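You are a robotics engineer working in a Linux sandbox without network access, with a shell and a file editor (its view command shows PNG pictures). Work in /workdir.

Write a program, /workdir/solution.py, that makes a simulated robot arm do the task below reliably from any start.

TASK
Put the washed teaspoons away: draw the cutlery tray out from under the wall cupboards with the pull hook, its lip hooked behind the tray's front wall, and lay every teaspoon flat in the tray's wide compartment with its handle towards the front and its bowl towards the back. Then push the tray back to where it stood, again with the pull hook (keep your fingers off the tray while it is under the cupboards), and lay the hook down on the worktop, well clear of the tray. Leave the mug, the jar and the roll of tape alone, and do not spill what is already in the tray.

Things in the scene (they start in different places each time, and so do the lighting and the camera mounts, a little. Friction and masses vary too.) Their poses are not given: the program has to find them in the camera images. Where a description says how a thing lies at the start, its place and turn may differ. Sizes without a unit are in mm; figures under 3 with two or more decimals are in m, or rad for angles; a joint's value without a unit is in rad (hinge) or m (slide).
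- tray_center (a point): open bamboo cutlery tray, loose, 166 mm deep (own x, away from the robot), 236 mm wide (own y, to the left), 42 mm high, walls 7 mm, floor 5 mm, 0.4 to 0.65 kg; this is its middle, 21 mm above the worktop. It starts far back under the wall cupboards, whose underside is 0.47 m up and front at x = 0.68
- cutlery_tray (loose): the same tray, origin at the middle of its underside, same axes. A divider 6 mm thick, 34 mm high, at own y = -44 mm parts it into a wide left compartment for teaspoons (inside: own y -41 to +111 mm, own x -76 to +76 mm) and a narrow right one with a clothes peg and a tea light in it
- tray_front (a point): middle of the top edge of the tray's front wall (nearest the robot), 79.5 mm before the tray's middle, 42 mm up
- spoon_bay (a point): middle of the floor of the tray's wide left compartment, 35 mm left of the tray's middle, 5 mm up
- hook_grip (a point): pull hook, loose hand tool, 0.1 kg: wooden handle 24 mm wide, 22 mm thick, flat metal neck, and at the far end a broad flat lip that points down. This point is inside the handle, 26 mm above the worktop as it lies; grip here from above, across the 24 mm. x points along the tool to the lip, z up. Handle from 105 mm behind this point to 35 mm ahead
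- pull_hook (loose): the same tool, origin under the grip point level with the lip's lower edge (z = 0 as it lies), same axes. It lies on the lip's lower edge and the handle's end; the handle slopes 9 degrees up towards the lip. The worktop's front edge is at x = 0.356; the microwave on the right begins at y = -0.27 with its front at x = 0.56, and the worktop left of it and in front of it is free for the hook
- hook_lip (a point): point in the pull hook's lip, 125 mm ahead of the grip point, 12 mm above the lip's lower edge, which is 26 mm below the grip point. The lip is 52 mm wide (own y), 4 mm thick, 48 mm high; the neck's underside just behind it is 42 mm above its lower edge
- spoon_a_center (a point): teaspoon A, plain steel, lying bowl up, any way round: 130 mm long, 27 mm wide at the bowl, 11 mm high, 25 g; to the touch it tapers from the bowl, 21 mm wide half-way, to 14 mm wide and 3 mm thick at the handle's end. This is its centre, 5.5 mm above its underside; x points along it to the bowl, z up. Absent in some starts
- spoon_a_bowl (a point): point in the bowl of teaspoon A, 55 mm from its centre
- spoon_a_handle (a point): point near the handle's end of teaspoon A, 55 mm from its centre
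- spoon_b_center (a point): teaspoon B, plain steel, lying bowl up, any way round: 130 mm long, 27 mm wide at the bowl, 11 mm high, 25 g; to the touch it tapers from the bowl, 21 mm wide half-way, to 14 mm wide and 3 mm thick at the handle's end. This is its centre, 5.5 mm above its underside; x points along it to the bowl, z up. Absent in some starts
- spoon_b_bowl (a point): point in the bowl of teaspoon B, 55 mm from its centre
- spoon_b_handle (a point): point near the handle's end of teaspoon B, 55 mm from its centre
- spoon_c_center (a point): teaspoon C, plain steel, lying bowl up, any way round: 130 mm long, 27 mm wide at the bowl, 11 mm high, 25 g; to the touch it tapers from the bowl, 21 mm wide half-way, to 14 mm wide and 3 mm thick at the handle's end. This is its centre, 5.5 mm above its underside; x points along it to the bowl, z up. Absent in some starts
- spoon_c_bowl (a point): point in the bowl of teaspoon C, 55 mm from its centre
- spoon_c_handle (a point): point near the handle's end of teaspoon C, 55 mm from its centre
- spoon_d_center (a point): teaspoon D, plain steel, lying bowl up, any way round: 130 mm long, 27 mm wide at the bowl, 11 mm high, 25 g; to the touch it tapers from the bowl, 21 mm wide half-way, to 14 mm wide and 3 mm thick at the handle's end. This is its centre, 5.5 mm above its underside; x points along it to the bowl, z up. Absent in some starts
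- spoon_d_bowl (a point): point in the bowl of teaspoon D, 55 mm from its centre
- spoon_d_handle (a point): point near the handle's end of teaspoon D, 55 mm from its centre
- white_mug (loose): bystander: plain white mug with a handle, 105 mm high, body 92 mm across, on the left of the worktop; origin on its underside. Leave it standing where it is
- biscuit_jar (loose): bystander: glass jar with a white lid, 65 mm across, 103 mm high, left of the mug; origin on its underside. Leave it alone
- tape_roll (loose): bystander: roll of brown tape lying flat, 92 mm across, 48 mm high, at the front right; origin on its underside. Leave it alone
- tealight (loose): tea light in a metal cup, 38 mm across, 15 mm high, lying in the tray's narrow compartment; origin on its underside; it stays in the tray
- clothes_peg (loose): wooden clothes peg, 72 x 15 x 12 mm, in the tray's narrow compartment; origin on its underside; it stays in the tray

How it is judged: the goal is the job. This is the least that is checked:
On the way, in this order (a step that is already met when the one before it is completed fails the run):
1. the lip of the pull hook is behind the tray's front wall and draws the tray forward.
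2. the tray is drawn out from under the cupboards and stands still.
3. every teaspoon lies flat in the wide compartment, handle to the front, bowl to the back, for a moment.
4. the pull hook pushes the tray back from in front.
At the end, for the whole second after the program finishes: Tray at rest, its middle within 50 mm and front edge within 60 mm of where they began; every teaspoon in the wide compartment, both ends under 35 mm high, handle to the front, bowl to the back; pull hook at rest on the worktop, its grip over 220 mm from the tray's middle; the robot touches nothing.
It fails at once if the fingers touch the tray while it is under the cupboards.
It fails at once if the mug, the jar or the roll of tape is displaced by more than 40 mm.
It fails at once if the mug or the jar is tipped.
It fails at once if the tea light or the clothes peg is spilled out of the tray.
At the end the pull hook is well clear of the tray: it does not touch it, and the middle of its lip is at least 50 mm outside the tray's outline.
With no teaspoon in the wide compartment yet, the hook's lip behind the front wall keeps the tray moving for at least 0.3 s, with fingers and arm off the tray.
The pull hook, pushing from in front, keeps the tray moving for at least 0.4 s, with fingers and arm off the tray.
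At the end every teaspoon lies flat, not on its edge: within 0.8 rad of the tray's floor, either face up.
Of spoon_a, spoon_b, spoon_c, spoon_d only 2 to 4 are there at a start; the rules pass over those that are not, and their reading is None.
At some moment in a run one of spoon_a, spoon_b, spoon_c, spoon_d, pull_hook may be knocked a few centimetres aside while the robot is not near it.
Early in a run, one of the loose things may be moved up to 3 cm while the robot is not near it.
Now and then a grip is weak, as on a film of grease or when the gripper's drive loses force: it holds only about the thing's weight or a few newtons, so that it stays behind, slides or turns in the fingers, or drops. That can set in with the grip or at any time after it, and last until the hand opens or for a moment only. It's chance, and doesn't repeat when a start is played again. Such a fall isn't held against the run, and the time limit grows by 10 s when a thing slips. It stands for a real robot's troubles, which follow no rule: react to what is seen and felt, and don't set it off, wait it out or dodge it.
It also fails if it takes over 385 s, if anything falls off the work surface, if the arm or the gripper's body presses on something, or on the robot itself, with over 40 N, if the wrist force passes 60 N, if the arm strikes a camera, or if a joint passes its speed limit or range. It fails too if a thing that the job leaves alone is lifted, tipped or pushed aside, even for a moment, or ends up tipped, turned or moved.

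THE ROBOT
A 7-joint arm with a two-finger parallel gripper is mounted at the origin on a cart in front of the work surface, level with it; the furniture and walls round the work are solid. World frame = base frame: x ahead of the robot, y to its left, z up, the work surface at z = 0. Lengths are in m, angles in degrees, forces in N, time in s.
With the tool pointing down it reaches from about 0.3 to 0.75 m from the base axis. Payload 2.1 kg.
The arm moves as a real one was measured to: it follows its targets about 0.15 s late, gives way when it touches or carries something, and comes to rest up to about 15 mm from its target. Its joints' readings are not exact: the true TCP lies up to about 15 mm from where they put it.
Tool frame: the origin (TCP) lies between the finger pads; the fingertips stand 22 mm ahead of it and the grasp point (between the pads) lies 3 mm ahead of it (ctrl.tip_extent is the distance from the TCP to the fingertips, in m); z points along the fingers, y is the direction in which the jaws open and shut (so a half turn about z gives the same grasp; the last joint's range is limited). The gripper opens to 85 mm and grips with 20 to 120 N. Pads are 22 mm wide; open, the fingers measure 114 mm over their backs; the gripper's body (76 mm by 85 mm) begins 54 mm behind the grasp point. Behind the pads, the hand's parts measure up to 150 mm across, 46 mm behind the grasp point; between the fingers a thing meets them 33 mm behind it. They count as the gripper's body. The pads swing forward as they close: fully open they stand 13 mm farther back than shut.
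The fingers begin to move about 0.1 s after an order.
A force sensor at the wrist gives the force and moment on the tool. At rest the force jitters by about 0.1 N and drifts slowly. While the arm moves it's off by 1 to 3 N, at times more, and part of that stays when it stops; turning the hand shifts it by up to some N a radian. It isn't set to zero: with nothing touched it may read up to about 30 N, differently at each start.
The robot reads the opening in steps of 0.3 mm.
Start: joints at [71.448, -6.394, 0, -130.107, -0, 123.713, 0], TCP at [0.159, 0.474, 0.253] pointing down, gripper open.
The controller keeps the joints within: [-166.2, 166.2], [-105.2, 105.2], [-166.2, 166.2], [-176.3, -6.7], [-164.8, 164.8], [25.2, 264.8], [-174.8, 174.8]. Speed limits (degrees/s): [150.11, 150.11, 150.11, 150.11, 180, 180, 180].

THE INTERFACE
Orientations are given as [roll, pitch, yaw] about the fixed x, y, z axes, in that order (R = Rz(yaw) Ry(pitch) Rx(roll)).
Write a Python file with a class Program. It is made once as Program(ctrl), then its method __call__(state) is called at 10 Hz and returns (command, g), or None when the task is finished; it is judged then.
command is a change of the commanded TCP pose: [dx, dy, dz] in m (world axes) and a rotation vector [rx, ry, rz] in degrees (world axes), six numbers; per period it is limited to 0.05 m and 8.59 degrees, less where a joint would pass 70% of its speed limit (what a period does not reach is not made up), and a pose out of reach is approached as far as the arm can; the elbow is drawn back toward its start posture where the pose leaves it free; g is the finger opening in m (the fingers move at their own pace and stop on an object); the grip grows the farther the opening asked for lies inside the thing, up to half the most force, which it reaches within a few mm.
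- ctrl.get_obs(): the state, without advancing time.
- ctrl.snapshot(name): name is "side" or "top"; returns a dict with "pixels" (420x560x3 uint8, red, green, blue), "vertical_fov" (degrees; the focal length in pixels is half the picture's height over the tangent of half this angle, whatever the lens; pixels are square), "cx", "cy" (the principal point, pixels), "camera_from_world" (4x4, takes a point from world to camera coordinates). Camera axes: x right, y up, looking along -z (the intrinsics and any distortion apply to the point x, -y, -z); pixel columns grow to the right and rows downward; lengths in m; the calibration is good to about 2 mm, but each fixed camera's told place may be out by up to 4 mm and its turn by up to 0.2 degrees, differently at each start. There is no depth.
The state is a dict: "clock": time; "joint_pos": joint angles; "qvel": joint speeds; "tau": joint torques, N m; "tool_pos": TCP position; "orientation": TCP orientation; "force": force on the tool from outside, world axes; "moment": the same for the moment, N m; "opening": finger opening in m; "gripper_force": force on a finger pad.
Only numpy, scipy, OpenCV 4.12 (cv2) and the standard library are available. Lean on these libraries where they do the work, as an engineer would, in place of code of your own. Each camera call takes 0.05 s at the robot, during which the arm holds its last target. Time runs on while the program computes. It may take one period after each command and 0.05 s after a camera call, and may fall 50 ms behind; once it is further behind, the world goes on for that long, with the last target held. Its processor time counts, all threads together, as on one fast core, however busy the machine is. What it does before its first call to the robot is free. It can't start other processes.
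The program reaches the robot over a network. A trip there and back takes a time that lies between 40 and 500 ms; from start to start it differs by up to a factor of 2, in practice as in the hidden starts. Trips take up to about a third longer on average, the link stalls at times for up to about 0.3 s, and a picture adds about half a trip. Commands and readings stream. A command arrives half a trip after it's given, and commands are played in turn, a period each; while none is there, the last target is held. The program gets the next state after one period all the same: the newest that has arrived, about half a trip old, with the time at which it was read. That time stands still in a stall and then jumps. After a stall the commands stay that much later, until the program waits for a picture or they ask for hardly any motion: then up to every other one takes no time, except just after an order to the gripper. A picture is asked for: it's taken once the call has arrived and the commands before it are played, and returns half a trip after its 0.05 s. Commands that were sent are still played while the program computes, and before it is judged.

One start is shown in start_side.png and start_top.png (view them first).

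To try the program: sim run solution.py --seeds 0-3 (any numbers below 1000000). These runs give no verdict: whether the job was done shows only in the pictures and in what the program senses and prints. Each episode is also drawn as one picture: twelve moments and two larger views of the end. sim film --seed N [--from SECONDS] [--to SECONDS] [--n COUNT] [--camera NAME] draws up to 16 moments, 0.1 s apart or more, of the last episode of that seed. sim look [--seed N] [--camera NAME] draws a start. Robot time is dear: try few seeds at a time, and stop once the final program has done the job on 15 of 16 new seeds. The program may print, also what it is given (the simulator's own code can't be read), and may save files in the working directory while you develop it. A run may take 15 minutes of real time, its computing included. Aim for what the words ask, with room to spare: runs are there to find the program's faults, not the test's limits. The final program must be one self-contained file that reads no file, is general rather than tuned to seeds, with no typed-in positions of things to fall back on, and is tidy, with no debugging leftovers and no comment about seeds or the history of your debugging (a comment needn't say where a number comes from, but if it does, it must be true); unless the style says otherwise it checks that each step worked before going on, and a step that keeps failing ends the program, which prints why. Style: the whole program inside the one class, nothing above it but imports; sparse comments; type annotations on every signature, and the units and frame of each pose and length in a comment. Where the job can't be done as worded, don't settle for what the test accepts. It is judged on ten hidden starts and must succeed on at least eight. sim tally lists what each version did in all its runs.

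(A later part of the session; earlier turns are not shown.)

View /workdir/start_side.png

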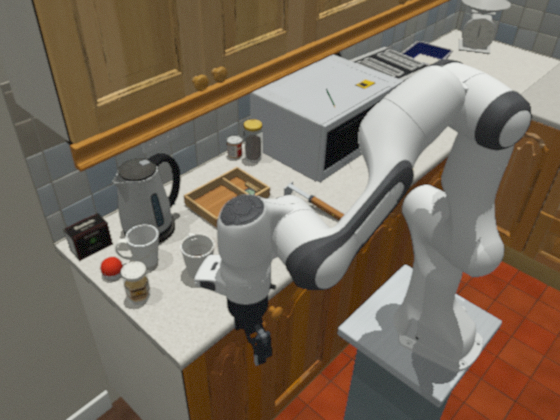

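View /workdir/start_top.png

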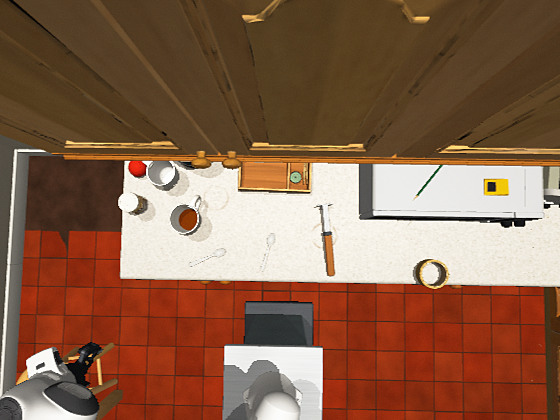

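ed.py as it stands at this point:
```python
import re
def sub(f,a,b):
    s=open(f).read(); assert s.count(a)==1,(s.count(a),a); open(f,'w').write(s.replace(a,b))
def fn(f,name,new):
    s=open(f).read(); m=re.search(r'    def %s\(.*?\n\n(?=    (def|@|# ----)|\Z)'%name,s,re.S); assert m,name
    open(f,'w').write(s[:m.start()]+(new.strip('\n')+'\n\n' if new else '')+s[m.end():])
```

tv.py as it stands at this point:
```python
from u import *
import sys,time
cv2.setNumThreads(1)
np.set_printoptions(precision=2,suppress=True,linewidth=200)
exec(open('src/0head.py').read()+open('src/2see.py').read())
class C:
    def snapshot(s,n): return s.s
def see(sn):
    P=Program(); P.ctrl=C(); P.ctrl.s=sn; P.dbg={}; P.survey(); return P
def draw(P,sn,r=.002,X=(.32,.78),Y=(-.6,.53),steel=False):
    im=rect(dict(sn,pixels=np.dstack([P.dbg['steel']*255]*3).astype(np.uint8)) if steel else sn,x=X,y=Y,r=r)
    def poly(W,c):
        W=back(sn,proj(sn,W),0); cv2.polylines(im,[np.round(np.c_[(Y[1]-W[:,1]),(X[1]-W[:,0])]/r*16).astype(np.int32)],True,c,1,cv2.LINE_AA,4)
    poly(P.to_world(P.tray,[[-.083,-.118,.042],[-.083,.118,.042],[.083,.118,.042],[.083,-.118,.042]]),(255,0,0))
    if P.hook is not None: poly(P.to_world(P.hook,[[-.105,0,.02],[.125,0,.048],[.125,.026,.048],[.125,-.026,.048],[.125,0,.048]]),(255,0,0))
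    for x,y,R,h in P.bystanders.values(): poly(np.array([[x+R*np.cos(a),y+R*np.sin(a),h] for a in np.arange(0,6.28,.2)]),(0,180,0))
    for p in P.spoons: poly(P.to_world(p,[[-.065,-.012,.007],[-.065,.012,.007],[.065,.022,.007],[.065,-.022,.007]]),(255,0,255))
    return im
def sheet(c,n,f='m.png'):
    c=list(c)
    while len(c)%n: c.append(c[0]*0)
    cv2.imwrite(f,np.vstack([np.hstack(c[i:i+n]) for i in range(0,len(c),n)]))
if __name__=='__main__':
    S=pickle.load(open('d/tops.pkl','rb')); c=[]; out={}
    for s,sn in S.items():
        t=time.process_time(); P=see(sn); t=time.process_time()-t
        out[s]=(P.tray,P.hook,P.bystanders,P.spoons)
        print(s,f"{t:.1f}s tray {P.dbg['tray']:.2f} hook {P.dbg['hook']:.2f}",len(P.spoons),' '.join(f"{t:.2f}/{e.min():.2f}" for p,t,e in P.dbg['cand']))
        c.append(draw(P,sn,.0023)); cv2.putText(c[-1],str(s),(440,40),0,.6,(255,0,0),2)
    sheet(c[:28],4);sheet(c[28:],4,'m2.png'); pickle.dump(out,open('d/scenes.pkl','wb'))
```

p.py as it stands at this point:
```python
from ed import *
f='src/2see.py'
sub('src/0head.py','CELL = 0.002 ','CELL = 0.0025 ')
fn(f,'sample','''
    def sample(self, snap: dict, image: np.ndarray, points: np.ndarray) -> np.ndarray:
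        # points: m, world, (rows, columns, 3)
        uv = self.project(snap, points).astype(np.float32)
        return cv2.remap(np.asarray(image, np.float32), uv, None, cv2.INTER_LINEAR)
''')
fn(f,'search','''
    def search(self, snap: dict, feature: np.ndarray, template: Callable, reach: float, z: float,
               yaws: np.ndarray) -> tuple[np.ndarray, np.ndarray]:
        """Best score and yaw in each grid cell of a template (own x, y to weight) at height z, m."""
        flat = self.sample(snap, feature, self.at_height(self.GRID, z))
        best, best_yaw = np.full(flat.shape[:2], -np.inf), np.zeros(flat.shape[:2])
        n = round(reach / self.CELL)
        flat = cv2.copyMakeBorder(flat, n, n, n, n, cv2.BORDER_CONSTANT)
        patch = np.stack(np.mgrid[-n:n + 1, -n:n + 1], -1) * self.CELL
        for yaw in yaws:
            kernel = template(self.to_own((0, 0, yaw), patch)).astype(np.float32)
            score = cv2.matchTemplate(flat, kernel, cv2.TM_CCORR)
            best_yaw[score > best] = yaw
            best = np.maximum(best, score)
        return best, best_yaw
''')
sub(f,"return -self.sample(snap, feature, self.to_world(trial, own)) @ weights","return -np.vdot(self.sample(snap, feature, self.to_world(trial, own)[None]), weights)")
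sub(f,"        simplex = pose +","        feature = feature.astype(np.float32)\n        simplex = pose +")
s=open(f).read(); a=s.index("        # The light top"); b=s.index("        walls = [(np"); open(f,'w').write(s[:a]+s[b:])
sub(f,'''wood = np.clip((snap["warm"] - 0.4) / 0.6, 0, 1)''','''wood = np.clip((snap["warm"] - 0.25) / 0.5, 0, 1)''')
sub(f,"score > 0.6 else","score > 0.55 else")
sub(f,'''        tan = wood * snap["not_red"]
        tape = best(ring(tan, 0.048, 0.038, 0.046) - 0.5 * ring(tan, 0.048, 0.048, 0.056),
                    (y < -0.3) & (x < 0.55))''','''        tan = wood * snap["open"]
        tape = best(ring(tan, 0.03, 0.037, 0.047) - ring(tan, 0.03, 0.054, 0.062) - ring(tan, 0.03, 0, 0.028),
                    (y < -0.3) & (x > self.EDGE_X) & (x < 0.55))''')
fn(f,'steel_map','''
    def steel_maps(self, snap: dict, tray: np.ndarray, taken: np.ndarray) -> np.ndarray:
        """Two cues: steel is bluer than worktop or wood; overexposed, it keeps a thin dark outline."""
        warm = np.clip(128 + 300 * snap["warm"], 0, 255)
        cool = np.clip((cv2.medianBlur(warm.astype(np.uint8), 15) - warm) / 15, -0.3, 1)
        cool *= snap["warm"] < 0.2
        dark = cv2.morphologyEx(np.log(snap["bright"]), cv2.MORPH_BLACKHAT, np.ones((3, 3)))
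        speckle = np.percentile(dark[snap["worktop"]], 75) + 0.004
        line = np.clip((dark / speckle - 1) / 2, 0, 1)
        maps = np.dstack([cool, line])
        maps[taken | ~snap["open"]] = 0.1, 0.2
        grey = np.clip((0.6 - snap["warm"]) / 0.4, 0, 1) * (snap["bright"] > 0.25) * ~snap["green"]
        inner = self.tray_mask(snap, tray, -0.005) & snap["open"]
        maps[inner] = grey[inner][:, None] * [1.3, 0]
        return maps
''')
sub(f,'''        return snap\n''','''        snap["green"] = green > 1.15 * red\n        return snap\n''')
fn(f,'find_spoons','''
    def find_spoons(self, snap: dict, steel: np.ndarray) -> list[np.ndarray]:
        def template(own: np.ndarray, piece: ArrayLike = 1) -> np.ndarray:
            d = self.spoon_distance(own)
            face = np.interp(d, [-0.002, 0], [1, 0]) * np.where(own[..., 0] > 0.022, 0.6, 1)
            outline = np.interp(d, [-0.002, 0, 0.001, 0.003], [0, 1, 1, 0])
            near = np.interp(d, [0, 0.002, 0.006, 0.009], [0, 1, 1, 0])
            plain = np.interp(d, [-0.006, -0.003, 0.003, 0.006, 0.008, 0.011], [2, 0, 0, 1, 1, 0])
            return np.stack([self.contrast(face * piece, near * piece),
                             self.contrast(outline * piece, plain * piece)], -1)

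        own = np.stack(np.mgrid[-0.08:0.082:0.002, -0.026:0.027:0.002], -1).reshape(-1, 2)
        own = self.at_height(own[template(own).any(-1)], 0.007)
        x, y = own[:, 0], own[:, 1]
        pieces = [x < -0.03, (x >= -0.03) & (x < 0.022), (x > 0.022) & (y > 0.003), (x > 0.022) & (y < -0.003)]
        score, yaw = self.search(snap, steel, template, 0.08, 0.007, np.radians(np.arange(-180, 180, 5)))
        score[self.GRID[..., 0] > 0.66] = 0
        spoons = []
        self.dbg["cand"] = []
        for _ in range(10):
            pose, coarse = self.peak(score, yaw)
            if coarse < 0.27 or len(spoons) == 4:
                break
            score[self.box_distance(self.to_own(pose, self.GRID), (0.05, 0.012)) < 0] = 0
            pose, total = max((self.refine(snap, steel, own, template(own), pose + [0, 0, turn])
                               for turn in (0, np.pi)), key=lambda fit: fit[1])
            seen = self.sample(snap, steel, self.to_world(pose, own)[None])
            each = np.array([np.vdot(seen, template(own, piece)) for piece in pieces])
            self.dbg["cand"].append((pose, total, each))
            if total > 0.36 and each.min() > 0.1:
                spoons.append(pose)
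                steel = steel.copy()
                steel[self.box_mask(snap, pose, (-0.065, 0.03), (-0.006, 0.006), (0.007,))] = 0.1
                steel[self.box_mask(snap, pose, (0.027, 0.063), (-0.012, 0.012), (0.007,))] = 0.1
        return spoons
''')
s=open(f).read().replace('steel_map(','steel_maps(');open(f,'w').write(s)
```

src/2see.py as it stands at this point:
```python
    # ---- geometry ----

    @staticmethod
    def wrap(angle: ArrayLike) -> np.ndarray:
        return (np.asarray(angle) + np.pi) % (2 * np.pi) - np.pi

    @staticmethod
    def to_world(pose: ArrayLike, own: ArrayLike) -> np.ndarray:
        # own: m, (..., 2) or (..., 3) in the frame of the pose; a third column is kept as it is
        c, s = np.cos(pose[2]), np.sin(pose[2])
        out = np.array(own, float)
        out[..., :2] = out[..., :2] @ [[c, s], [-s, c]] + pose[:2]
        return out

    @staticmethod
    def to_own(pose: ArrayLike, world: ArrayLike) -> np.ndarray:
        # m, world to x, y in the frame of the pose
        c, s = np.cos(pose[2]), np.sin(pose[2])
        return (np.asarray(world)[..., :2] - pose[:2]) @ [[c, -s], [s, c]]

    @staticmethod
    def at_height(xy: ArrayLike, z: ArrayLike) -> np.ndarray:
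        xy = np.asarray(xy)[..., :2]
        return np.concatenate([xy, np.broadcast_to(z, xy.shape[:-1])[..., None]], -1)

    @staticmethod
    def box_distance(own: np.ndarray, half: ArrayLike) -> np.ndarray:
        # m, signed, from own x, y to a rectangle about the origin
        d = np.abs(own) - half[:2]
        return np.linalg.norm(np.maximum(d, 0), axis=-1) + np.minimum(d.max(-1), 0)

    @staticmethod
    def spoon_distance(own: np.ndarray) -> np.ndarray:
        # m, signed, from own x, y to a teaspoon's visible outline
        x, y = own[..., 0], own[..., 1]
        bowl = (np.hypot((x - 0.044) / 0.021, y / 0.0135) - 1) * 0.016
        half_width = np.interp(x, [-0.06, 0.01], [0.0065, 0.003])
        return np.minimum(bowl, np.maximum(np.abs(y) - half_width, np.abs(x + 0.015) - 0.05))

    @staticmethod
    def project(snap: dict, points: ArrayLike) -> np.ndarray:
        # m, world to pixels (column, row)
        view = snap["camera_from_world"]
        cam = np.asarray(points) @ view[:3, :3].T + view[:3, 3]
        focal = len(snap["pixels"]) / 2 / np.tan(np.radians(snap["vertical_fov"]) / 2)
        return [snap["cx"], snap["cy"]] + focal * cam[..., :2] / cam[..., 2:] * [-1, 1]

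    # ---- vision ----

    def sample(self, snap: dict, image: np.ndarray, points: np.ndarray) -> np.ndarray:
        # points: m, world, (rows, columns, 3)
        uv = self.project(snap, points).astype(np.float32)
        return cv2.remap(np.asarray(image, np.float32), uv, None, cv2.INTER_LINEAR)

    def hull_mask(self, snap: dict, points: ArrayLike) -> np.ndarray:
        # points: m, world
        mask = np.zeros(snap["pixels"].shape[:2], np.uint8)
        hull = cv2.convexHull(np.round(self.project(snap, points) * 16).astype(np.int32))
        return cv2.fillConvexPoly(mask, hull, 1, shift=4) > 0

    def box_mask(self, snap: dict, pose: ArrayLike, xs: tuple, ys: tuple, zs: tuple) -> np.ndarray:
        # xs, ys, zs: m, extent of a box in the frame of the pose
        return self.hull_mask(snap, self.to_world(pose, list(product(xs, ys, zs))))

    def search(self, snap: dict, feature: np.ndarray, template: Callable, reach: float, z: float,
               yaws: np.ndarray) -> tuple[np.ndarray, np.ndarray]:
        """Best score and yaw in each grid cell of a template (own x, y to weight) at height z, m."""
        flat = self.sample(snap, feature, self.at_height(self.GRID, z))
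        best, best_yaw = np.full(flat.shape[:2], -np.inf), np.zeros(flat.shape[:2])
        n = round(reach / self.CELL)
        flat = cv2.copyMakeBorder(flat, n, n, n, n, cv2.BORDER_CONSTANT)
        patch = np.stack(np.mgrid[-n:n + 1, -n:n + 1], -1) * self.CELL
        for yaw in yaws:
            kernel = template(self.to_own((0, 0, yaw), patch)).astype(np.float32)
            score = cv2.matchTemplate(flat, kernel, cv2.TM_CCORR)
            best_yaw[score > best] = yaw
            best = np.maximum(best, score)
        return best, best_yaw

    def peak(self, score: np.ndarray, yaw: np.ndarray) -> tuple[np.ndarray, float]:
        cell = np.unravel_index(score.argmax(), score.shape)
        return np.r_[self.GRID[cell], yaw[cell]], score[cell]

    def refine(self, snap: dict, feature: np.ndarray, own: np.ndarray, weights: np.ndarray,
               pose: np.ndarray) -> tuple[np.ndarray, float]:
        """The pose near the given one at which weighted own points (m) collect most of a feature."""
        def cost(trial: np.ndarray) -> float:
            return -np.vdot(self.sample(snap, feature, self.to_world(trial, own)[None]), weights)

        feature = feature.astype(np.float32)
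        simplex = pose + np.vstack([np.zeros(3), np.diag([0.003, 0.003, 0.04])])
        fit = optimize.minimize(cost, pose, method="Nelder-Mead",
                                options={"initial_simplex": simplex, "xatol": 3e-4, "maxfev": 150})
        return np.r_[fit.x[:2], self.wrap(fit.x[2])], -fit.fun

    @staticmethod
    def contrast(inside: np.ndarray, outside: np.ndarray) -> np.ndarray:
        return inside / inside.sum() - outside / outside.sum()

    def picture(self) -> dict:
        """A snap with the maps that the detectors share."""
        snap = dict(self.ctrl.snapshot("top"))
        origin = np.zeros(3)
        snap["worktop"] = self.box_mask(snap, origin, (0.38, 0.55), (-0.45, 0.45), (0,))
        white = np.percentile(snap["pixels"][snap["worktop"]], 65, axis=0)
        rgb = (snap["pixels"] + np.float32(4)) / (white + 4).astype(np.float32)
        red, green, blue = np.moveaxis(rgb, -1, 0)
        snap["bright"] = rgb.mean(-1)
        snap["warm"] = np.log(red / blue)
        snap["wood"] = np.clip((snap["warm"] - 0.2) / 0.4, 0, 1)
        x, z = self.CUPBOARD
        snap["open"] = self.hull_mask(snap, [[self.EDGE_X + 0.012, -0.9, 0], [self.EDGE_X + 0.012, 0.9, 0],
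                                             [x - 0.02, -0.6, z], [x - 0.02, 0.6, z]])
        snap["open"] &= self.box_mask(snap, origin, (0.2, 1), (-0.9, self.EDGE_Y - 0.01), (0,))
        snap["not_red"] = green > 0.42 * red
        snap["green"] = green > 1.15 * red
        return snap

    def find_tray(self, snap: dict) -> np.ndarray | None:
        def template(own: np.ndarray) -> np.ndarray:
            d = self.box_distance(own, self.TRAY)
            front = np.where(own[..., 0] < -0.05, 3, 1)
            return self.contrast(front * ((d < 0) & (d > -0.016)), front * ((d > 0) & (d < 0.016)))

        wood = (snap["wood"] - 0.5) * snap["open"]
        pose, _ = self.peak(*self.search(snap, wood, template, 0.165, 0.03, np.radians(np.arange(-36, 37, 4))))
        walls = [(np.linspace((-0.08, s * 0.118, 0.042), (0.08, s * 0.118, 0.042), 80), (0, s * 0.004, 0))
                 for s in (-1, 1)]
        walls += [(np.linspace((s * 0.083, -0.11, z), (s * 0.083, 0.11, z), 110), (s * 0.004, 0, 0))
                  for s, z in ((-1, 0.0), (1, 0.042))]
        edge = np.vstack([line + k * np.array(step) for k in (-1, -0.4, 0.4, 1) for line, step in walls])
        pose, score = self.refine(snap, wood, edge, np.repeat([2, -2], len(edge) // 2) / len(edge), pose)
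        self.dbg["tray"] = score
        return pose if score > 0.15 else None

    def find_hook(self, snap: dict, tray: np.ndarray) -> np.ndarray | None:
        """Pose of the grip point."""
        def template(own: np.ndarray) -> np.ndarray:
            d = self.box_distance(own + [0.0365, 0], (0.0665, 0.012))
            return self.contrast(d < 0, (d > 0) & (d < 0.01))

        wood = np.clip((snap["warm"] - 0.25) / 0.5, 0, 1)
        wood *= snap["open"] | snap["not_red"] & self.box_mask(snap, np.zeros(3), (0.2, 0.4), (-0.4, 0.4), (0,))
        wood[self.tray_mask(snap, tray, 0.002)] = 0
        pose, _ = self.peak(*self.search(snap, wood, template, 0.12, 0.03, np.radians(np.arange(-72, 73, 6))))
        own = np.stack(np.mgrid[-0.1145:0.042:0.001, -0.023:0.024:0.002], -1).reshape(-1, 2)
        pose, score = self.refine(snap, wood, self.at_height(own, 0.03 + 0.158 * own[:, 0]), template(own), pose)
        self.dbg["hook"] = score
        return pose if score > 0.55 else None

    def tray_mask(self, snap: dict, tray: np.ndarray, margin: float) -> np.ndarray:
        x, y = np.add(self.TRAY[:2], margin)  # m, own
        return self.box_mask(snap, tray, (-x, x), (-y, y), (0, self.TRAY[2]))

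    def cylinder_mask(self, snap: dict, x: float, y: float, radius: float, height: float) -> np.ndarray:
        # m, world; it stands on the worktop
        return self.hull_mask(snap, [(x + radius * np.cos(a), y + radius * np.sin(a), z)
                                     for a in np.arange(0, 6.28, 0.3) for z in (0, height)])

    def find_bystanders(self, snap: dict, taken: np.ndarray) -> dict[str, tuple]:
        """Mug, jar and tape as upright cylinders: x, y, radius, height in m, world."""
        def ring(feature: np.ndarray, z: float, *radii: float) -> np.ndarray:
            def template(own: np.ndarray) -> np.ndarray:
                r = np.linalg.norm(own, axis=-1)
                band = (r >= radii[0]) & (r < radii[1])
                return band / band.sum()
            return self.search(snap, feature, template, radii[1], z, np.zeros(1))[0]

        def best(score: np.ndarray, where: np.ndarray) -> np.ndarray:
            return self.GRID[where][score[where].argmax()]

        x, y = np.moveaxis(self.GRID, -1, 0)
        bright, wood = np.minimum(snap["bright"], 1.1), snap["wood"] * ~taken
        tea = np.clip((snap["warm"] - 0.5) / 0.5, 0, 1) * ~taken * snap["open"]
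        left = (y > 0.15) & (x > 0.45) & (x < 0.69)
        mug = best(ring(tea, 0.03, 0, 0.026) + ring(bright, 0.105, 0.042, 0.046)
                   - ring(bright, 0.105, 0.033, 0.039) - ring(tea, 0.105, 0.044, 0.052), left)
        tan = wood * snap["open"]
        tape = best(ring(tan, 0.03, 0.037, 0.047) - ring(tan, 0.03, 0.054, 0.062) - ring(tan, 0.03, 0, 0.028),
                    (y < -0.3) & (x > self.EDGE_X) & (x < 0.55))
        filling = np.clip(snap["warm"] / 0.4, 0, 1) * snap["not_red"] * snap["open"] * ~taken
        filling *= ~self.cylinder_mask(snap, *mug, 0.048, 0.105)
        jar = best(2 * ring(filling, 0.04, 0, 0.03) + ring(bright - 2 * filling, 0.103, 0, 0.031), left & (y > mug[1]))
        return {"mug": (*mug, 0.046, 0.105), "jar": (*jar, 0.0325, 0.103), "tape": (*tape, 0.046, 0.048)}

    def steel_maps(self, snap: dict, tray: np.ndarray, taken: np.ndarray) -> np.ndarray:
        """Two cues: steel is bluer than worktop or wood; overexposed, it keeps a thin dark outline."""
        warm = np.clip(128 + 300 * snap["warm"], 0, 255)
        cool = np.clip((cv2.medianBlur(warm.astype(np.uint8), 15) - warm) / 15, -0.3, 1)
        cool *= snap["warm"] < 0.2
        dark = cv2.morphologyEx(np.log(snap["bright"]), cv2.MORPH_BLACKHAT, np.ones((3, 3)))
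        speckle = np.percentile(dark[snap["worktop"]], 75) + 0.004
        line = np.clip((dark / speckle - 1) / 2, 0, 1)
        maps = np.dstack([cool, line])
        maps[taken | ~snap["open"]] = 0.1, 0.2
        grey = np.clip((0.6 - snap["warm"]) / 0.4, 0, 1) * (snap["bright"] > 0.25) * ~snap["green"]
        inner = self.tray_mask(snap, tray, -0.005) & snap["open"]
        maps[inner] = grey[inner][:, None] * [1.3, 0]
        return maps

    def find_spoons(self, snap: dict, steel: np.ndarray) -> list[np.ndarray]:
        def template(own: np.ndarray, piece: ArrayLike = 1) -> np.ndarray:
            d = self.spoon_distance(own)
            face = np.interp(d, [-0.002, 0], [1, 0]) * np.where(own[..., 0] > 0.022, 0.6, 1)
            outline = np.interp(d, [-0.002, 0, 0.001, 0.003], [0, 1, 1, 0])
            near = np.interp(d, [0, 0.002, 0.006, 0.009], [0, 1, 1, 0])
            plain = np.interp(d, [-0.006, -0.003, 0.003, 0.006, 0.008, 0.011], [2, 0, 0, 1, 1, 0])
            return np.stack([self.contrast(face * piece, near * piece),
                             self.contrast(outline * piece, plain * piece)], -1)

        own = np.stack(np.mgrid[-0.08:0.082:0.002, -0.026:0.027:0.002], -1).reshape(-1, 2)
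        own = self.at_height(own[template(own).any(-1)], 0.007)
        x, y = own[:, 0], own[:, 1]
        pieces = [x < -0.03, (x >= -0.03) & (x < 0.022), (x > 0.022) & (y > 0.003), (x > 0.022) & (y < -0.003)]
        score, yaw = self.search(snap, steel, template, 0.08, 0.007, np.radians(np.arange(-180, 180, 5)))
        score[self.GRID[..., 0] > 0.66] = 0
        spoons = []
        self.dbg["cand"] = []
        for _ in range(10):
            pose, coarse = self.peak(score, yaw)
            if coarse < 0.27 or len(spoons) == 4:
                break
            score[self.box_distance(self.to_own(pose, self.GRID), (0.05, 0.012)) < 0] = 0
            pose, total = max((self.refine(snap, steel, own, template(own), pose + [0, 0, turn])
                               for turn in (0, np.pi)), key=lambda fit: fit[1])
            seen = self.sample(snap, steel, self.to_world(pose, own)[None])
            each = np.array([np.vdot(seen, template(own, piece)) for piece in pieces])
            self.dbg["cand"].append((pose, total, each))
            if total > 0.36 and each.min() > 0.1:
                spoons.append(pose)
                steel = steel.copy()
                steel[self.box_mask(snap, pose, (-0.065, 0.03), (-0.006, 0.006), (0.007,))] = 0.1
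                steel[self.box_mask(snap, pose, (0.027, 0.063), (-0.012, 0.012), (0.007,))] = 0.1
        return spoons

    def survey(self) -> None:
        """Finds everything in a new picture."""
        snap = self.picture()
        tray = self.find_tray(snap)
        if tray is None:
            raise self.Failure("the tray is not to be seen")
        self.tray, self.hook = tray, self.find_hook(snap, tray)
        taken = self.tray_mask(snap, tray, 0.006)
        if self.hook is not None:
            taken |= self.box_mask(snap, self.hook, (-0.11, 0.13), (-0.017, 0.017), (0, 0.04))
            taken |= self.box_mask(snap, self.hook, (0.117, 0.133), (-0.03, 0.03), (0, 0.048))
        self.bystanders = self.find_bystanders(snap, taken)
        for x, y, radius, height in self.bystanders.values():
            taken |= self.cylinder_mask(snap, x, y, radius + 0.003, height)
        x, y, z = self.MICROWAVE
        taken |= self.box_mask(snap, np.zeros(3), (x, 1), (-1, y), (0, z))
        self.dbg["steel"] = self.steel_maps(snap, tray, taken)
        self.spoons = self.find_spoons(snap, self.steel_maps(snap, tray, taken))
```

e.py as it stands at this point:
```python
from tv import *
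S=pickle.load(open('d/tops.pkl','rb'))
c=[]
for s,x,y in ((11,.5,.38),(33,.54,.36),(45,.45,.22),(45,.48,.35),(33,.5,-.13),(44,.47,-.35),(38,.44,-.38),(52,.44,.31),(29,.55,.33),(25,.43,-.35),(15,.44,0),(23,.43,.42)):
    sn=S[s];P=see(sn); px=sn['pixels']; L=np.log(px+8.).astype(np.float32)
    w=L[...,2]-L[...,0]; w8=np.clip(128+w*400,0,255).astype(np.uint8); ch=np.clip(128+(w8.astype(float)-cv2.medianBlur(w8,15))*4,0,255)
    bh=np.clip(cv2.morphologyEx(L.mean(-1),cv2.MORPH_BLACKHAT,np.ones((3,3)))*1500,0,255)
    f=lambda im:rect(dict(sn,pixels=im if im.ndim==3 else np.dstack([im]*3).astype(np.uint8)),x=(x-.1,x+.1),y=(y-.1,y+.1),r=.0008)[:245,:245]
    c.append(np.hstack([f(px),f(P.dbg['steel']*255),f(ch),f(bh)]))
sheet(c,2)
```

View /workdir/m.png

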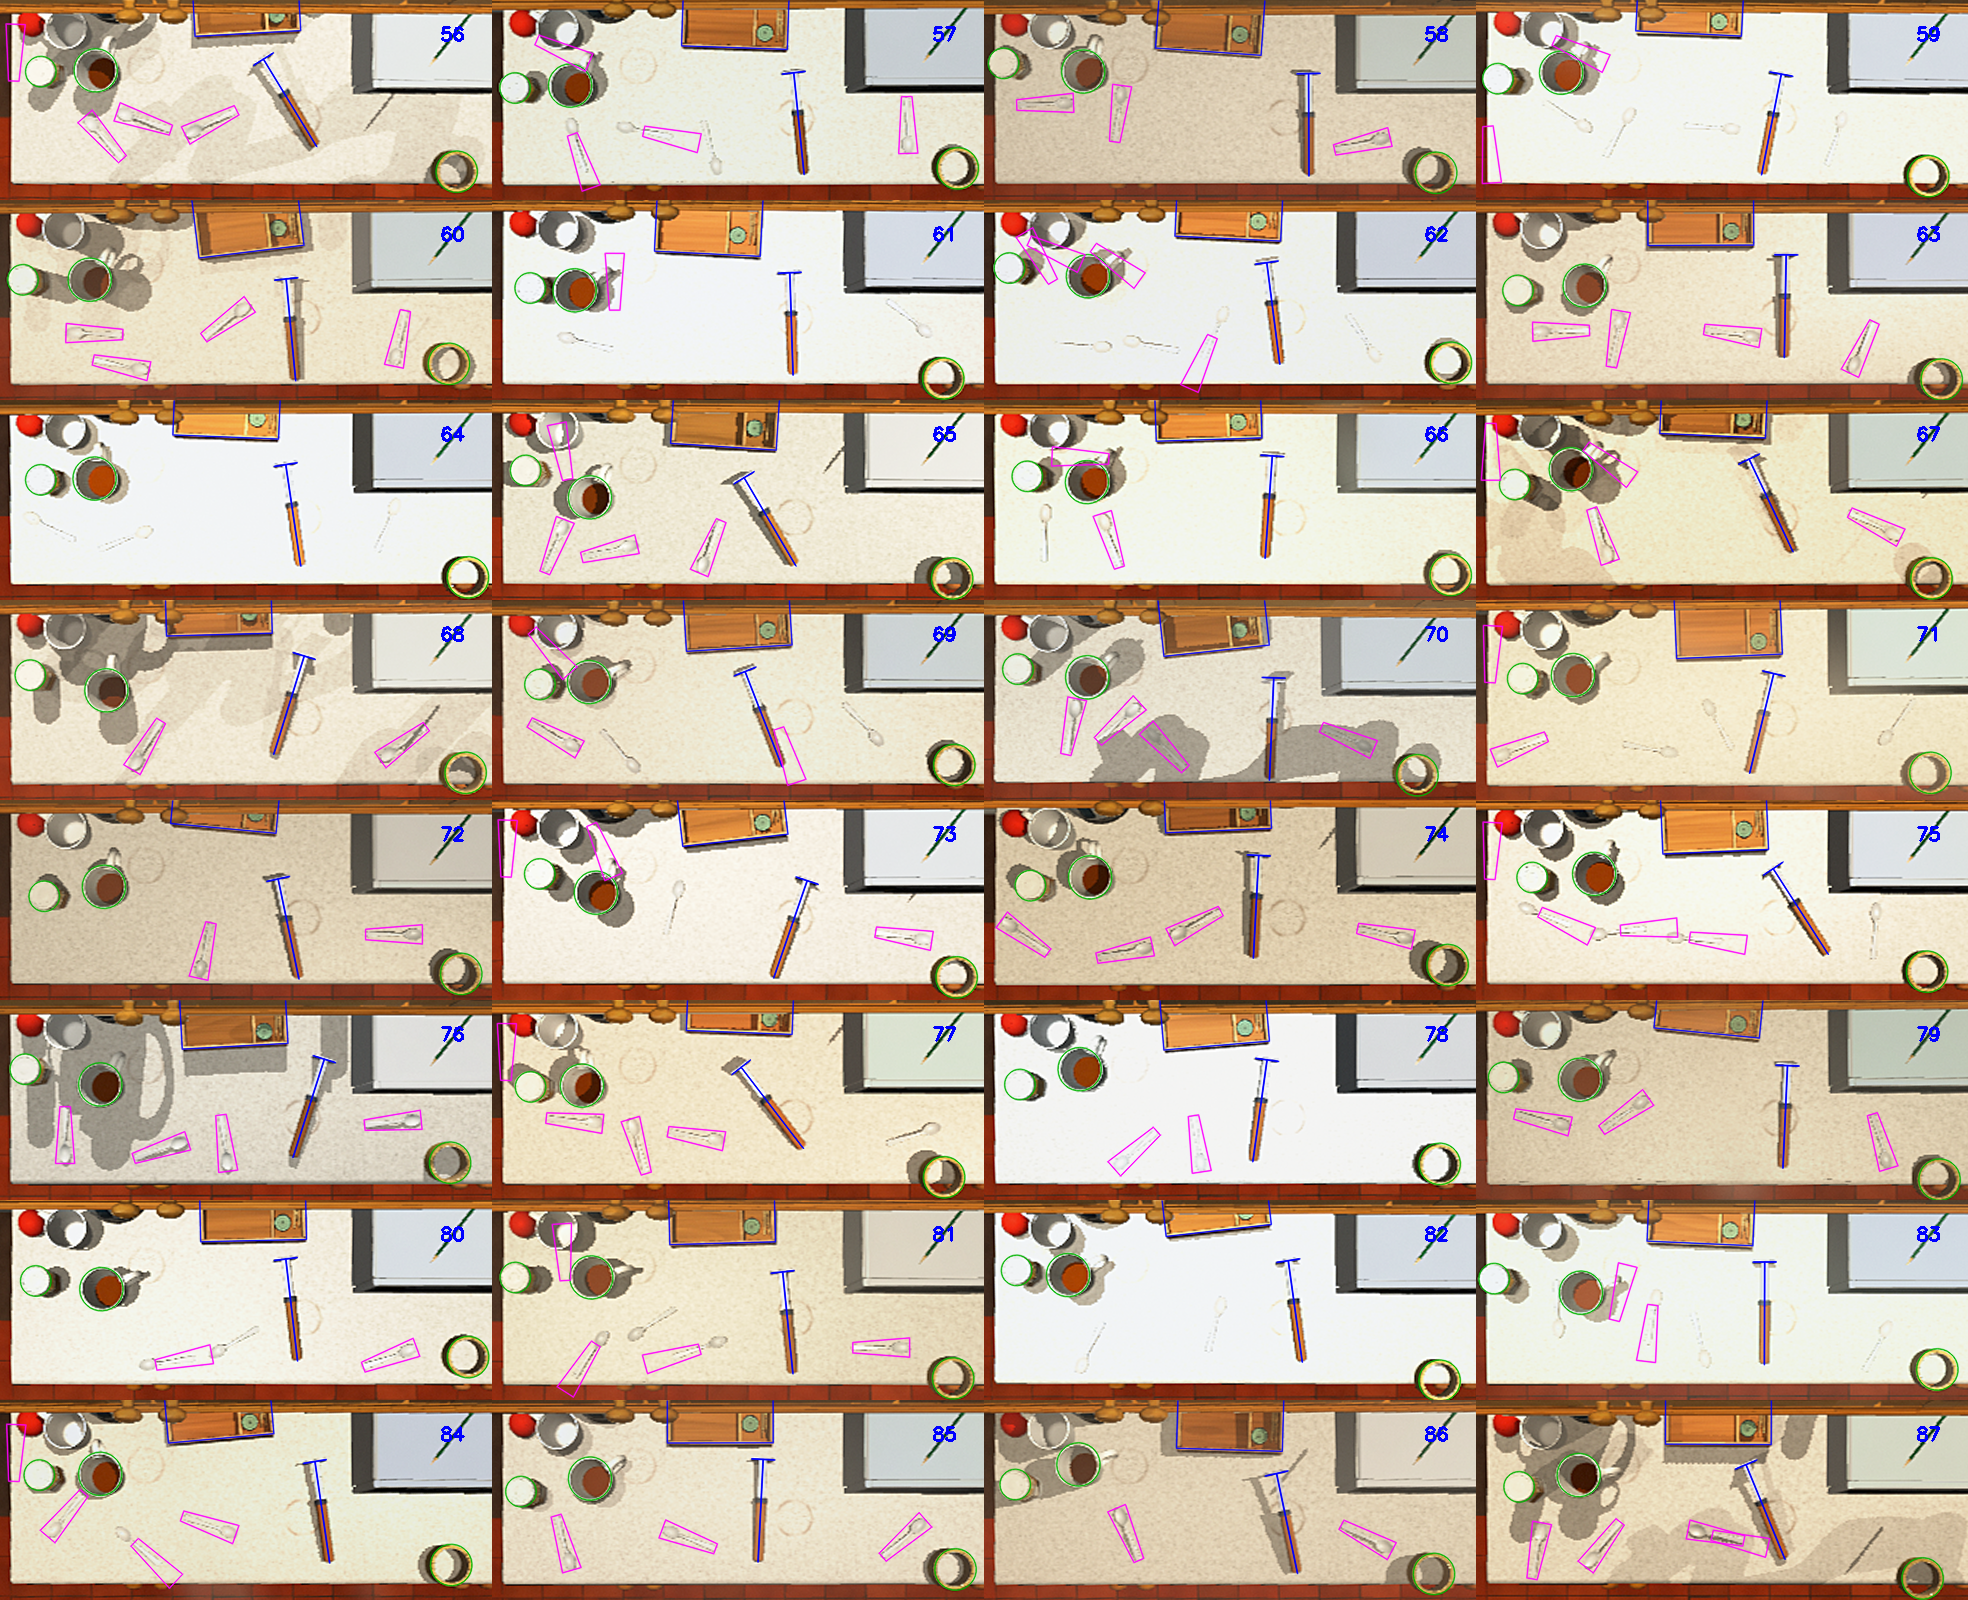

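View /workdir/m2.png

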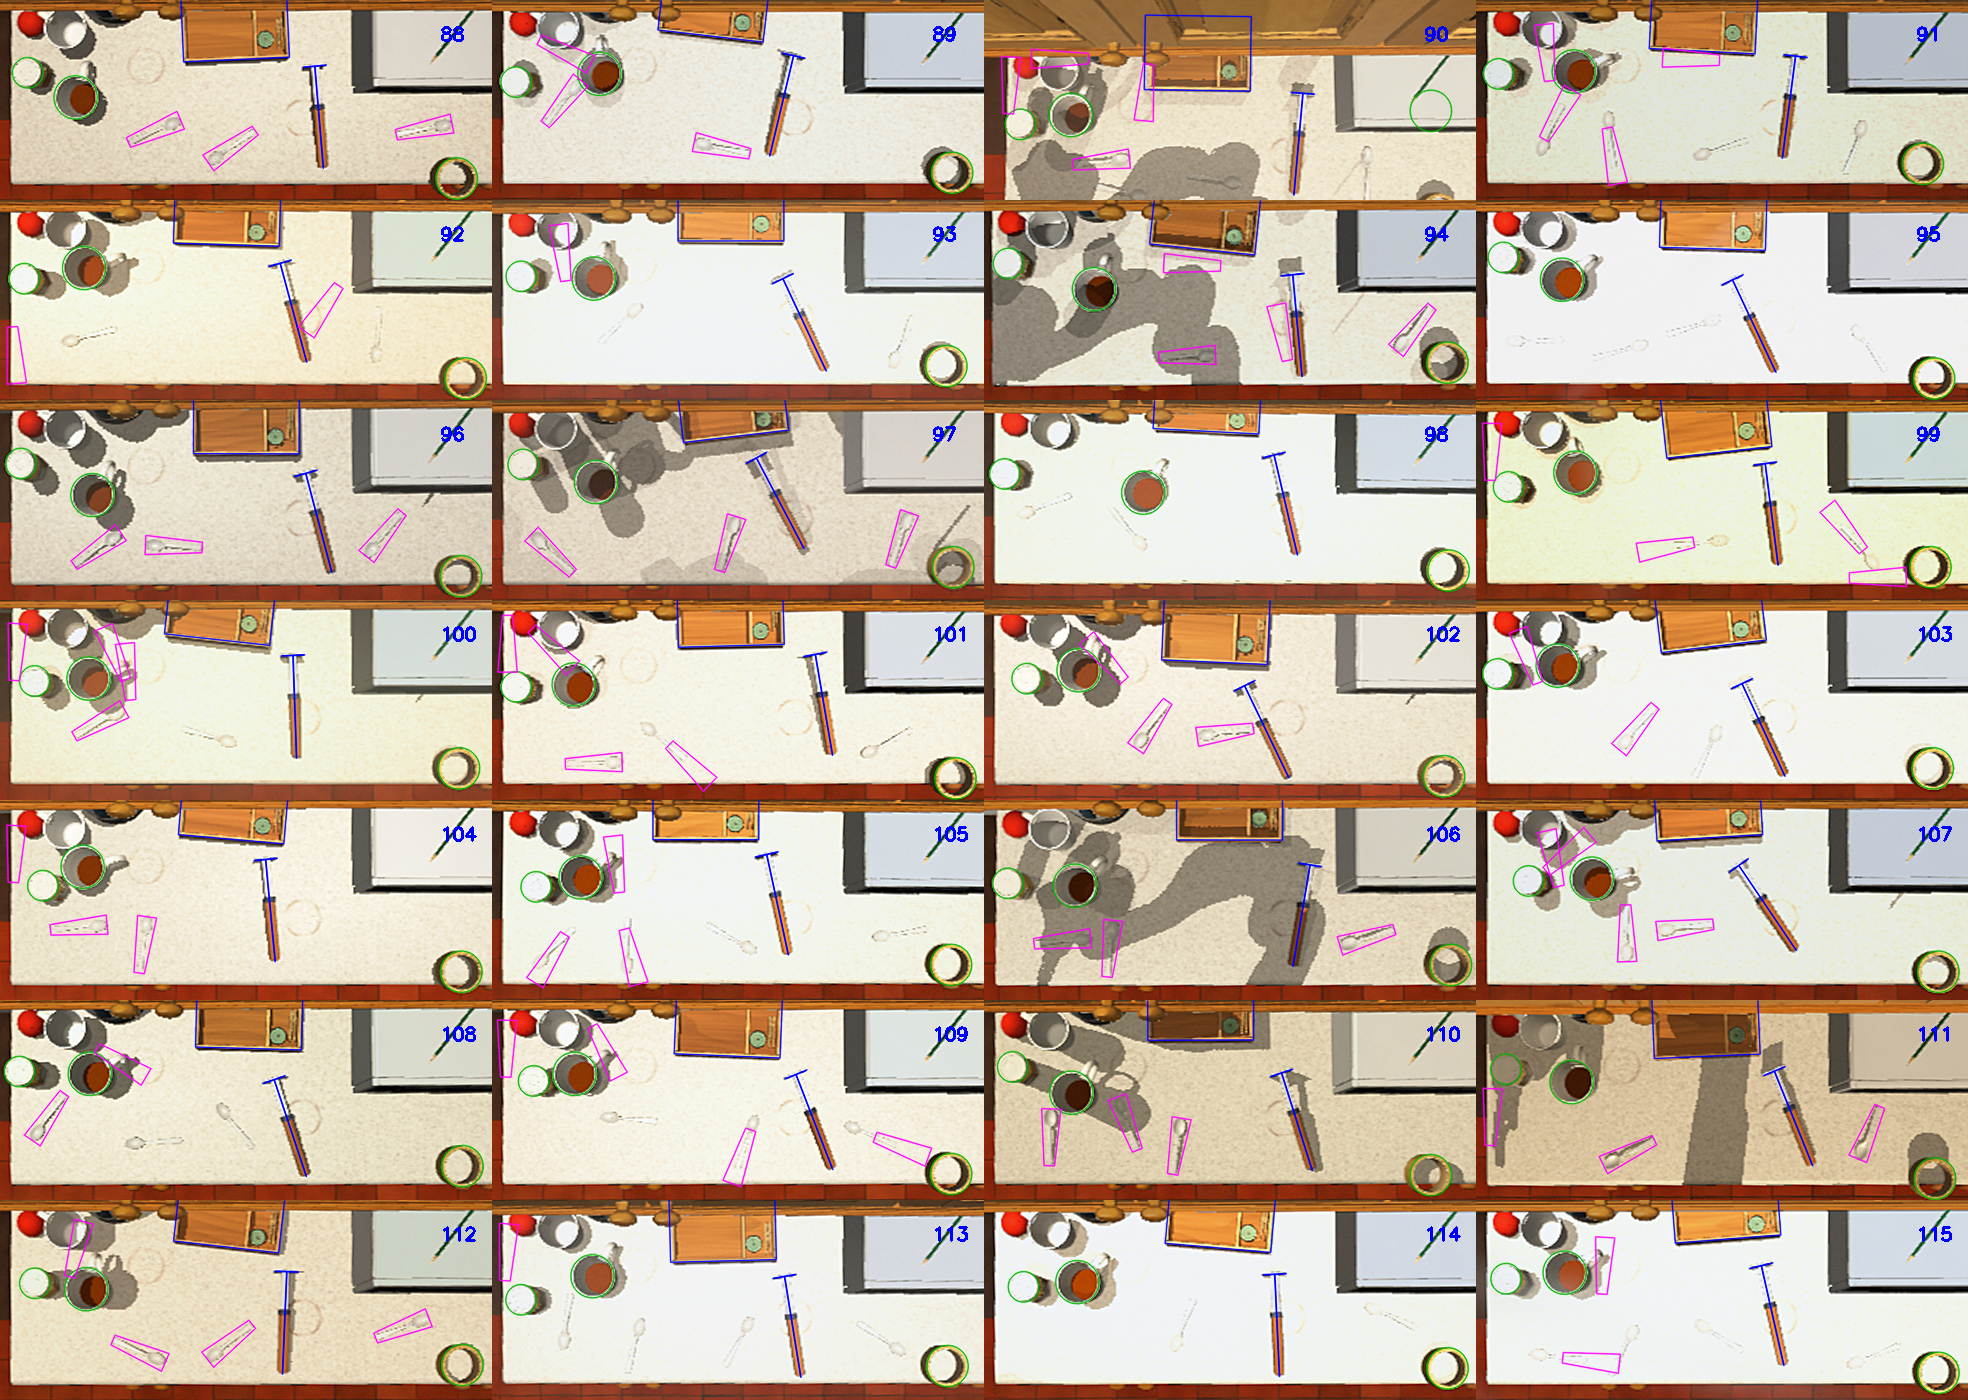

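```bash
cd /workdir; cat > p.py <<'E'
from ed import *
f='src/2see.py'
fn(f,'steel_maps','''
    def steel_maps(self, snap: dict, tray: np.ndarray, taken: np.ndarray) -> np.ndarray:
        """Cues from 0 to 1: unlike the worktop's speckle, bluer, redder, thin dark line, broad shadow."""
        pixels = snap["pixels"]
        change = np.log((pixels + np.float32(8)) / (cv2.medianBlur(pixels, 15) + np.float32(8)))
        speckle = change[snap["worktop"]]
        size = np.linalg.norm(speckle, axis=1)
        spread = np.cov(speckle[size <= np.percentile(size, 70)].T) + 1e-5 * np.eye(3)
        surprise = np.linalg.norm(change @ np.linalg.cholesky(np.linalg.inv(spread)), axis=-1)
        warm = np.clip(128 + 300 * snap["warm"], 0, 255)
        tint = (warm - cv2.medianBlur(warm.round().astype(np.uint8), 15)) / 15
        dark = cv2.morphologyEx(np.log(snap["bright"]), cv2.MORPH_BLACKHAT, np.ones((3, 3)))
        grain = np.percentile(dark[snap["worktop"]], 75) + 0.004
        maps = np.dstack([np.log(surprise / 2.5 + 1e-6) / np.log(3), -tint * (snap["warm"] < 0.2), tint,
                          (dark / grain - 1) / 2, (-change.mean(-1) - dark - 0.1) / 0.2]).clip(0, 1)
        maps[taken | ~snap["open"]] = 0.4, 0.1, 0.1, 0.2, 0.1
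        grey = np.clip((0.6 - snap["warm"]) / 0.4, 0, 1) * (snap["bright"] > 0.25) * ~snap["green"]
        inner = self.tray_mask(snap, tray, -0.005) & snap["open"]
        maps[inner] = grey[inner][:, None] * [1, 1, 0, 0, 0]
        return maps.astype(np.float32)
''')
sub(f,'''        x, y, z = self.MICROWAVE
''','''        taken |= self.box_mask(snap, np.zeros(3), (0.63, 1), (0.26, 1), (0,))  # behind the mug and the jar
        x, y, z = self.MICROWAVE
''')
sub(f,"self.EDGE_Y - 0.01)","self.EDGE_Y - 0.018)")
fn(f,'find_spoons','''
    def spoon_zones(self, own: np.ndarray) -> np.ndarray:
        """Share of own x, y (m) in five bands about the outline, for the handle and then for the bowl."""
        d = self.spoon_distance(own)
        knots = [-0.008, -0.0035, 0, 0.0035, 0.008, 0.013]
        bands = np.stack([np.interp(d, knots, row) for row in np.eye(6)[:5]], -1)
        bowl = own[..., :1] > 0.022
        return np.concatenate([bands * ~bowl, bands * bowl], -1)

    def find_spoons(self, snap: dict, steel: np.ndarray) -> list[np.ndarray]:
        def template(own: np.ndarray) -> np.ndarray:
            zones = self.spoon_zones(own)
            return zones @ self.SPOON_WEIGHTS / zones.sum()

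        own = np.stack(np.mgrid[-0.08:0.082:0.002, -0.026:0.027:0.002], -1).reshape(-1, 2)
        own = self.at_height(own[template(own).any(-1)], 0.007)
        score, yaw = self.search(snap, steel, template, 0.082, 0.007, np.radians(np.arange(-180, 180, 5)))
        score[self.GRID[..., 0] > 0.66] = 0
        spoons = []
        self.dbg["cand"] = []
        for _ in range(10):
            pose, coarse = self.peak(score, yaw)
            if coarse < 0.6 * self.SPOON_SCORE or len(spoons) == 4:
                break
            score[self.box_distance(self.to_own(pose, self.GRID), (0.05, 0.012)) < 0] = 0
            pose, total = max((self.refine(snap, steel, own, template(own), pose + [0, 0, turn])
                               for turn in (0, np.pi)), key=lambda fit: fit[1])
            self.dbg["cand"].append((pose, total))
            if total > self.SPOON_SCORE:
                spoons.append(pose)
                steel[self.box_mask(snap, pose, (-0.065, 0.03), (-0.006, 0.006), (0.007,))] = 0
                steel[self.box_mask(snap, pose, (0.025, 0.065), (-0.012, 0.012), (0.007,))] = 0
        return spoons
''')
sub('src/0head.py',"    GRID =","    SPOON_WEIGHTS = np.load('d/w.npy')\n    SPOON_SCORE = 1.0\n    GRID =")
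sub('tv.py','''f"{t:.2f}/{e.min():.2f}" for p,t,e in''','''f"{t:.2f}" for p,t in''')
import numpy as np; np.save('d/w.npy',np.ones((10,5)))
E
python3 p.py
cat > train.py <<'E'
from tv import *
from multiprocessing import Pool
from scipy.optimize import minimize
S=pickle.load(open('d/tops.pkl','rb')); S.pop(90)
P0=Program(); own=np.stack(np.mgrid[-0.08:0.082:0.002, -0.026:0.027:0.002], -1).reshape(-1, 2); Z=P0.spoon_zones(own); k=Z.any(1); own=P0.at_height(own[k],.007); Z=Z[k]/Z.sum()
def prep(s):
    Program.SPOON_SCORE=99; P=see(S[s]); return P.dbg['steel']
with Pool(4) as p: M=dict(zip(S,p.map(prep,S)))
def det(a):
    s,W,th=a; P=Program();P.dbg={};P.SPOON_WEIGHTS=W;P.SPOON_SCORE=th;P.find_spoons(S[s],M[s].copy());return P.dbg['cand']
def run(W,th):
    with Pool(4) as p: return dict(zip(S,p.map(det,[(s,W,th) for s in S])))
feat=lambda s,p:(Z.T@P0.sample(S[s],M[s],P0.to_world(p,own)[None])[0]).ravel()
A=Z.sum(0); W=np.zeros((10,5))
i=np.array([1,1,1,0,0,.3,1,1,0,0]);o=np.array([0,0,0,.3,1]*2); W[:,0]=i/(i@A)-o/(o@A)
i=np.array([1,1,0,0,0,1,1,0,0,0]); W[:,1]=.35*(i/(i@A)-o/(o@A)); W[:,4]=-.5*i/(i@A)
C=run(W,.5); inz=lambda p:p[0]<.555 and abs(p[1])<.45
GT={s:[p for p,t in C[s] if t>.52 and inz(p)] for s in S}
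rng=np.random.default_rng(0); NEG=[]
near=lambda p,L,d=.006:any(np.linalg.norm(p[:2]-q[:2])<d and abs(P0.wrap(p[2]-q[2]))<.2 for q in L)
for it in range(3):
    NEG+=[(s,p) for s in S for p,t in C[s]]
    pos=np.array([feat(s,p) for s in S for p in GT[s]]); neg=[feat(s,p) for s,p in NEG if not near(p,GT[s],.012)]; pair=[]
    for s in S:
        neg+=[feat(s,rng.uniform([.4,-.5,-3.2],[.66,.5,3.2])) for _ in range(40)]
        for p in GT[s]:
            for d in ([0,0,np.pi],[.006,0,np.pi],[-.006,0,np.pi],[.008,0,0],[-.008,0,0],[0,.004,0],[0,-.004,0]): pair.append(feat(s,p)-feat(s,np.r_[P0.to_world(p,d[:2]),p[2]+d[2]]))
    neg=np.array(neg);pair=np.array(pair); sc=np.repeat(np.sqrt(A+.01),5)
    def cost(w):
        a=np.maximum(1.45-pos@w,0);b=np.maximum(neg@w-.6,0);c=np.maximum(.4-pair@w,0)
        return a@a+b@b+.3*c@c+.4*np.sum((w*sc)**2), -2*a@pos+2*b@neg-.6*c@pair+.8*w*sc*sc
    W=minimize(cost,W.ravel(),jac=True,method='L-BFGS-B').x.reshape(10,5).round(1)
    C=run(W,.9); GT={s:[p for p,t in C[s] if t>.9 and inz(p)] for s in S}
    t=np.array([t for s in S for p,t in C[s]]); print(it,len(pos),np.histogram(t,np.arange(.5,2.5,.1))[0])
np.save('d/w.npy',W); print(W)
amb=sorted([(t,s,p) for s in S for p,t in C[s] if .72<t<1.3],key=lambda a:a[0]); c=[]
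for t,s,p in amb:
    im=rect(S[s],x=(p[0]-.09,p[0]+.09),y=(p[1]-.09,p[1]+.09))[:178,:178].copy(); cv2.putText(im,f'{s} {t:.2f}',(2,14),0,.5,(255,0,0),2)
    cv2.circle(im,(int(90-75*np.sin(p[2])),int(90-75*np.cos(p[2]))),3,(255,0,255),-1); c.append(im)
sheet(c,9); print([s for s in S if len(GT[s])<2])
E
time OMP_NUM_THREADS=1 python3 train.py
```

View /workdir/m.png

```text
0 333 [ 9  8 19 14  1  0  3 17 46 74 90 81 26  5  0  0  0  0  0]
1 340 [  8  18  14   4   0   0   4  12  43  87 102  67  20   7   0   0   0   0   0]
2 340 [  9  23   6   1   0   2   6  17  61  92 104  46  10   4   0   0   0   0   0]
[[-0.1  2.8 -2.2 -2.3 -0.7]
 [ 2.1  3.4 -2.4 -0.1 -1. ]
 [ 3.3  0.2  0.8  4.2 -0.8]
 [-0.5 -1.2  0.4  0.5 -0.5]
 [-2.2 -1.1 -0.2 -1.2 -0.3]
 [-0.8  1.8 -0.5 -3.8 -0.8]
 [ 4.7  1.   1.9  2.5 -0.7]
 [ 3.5 -0.2  2.1  4.  -0.4]
 [-1.5 -0.6 -0.8 -2.6 -0.3]
 [-1.7 -0.7 -1.  -1.7 -0.3]]
[94]

real	7m1.919s
user	24m35.370s
sys	0m4.201s
```

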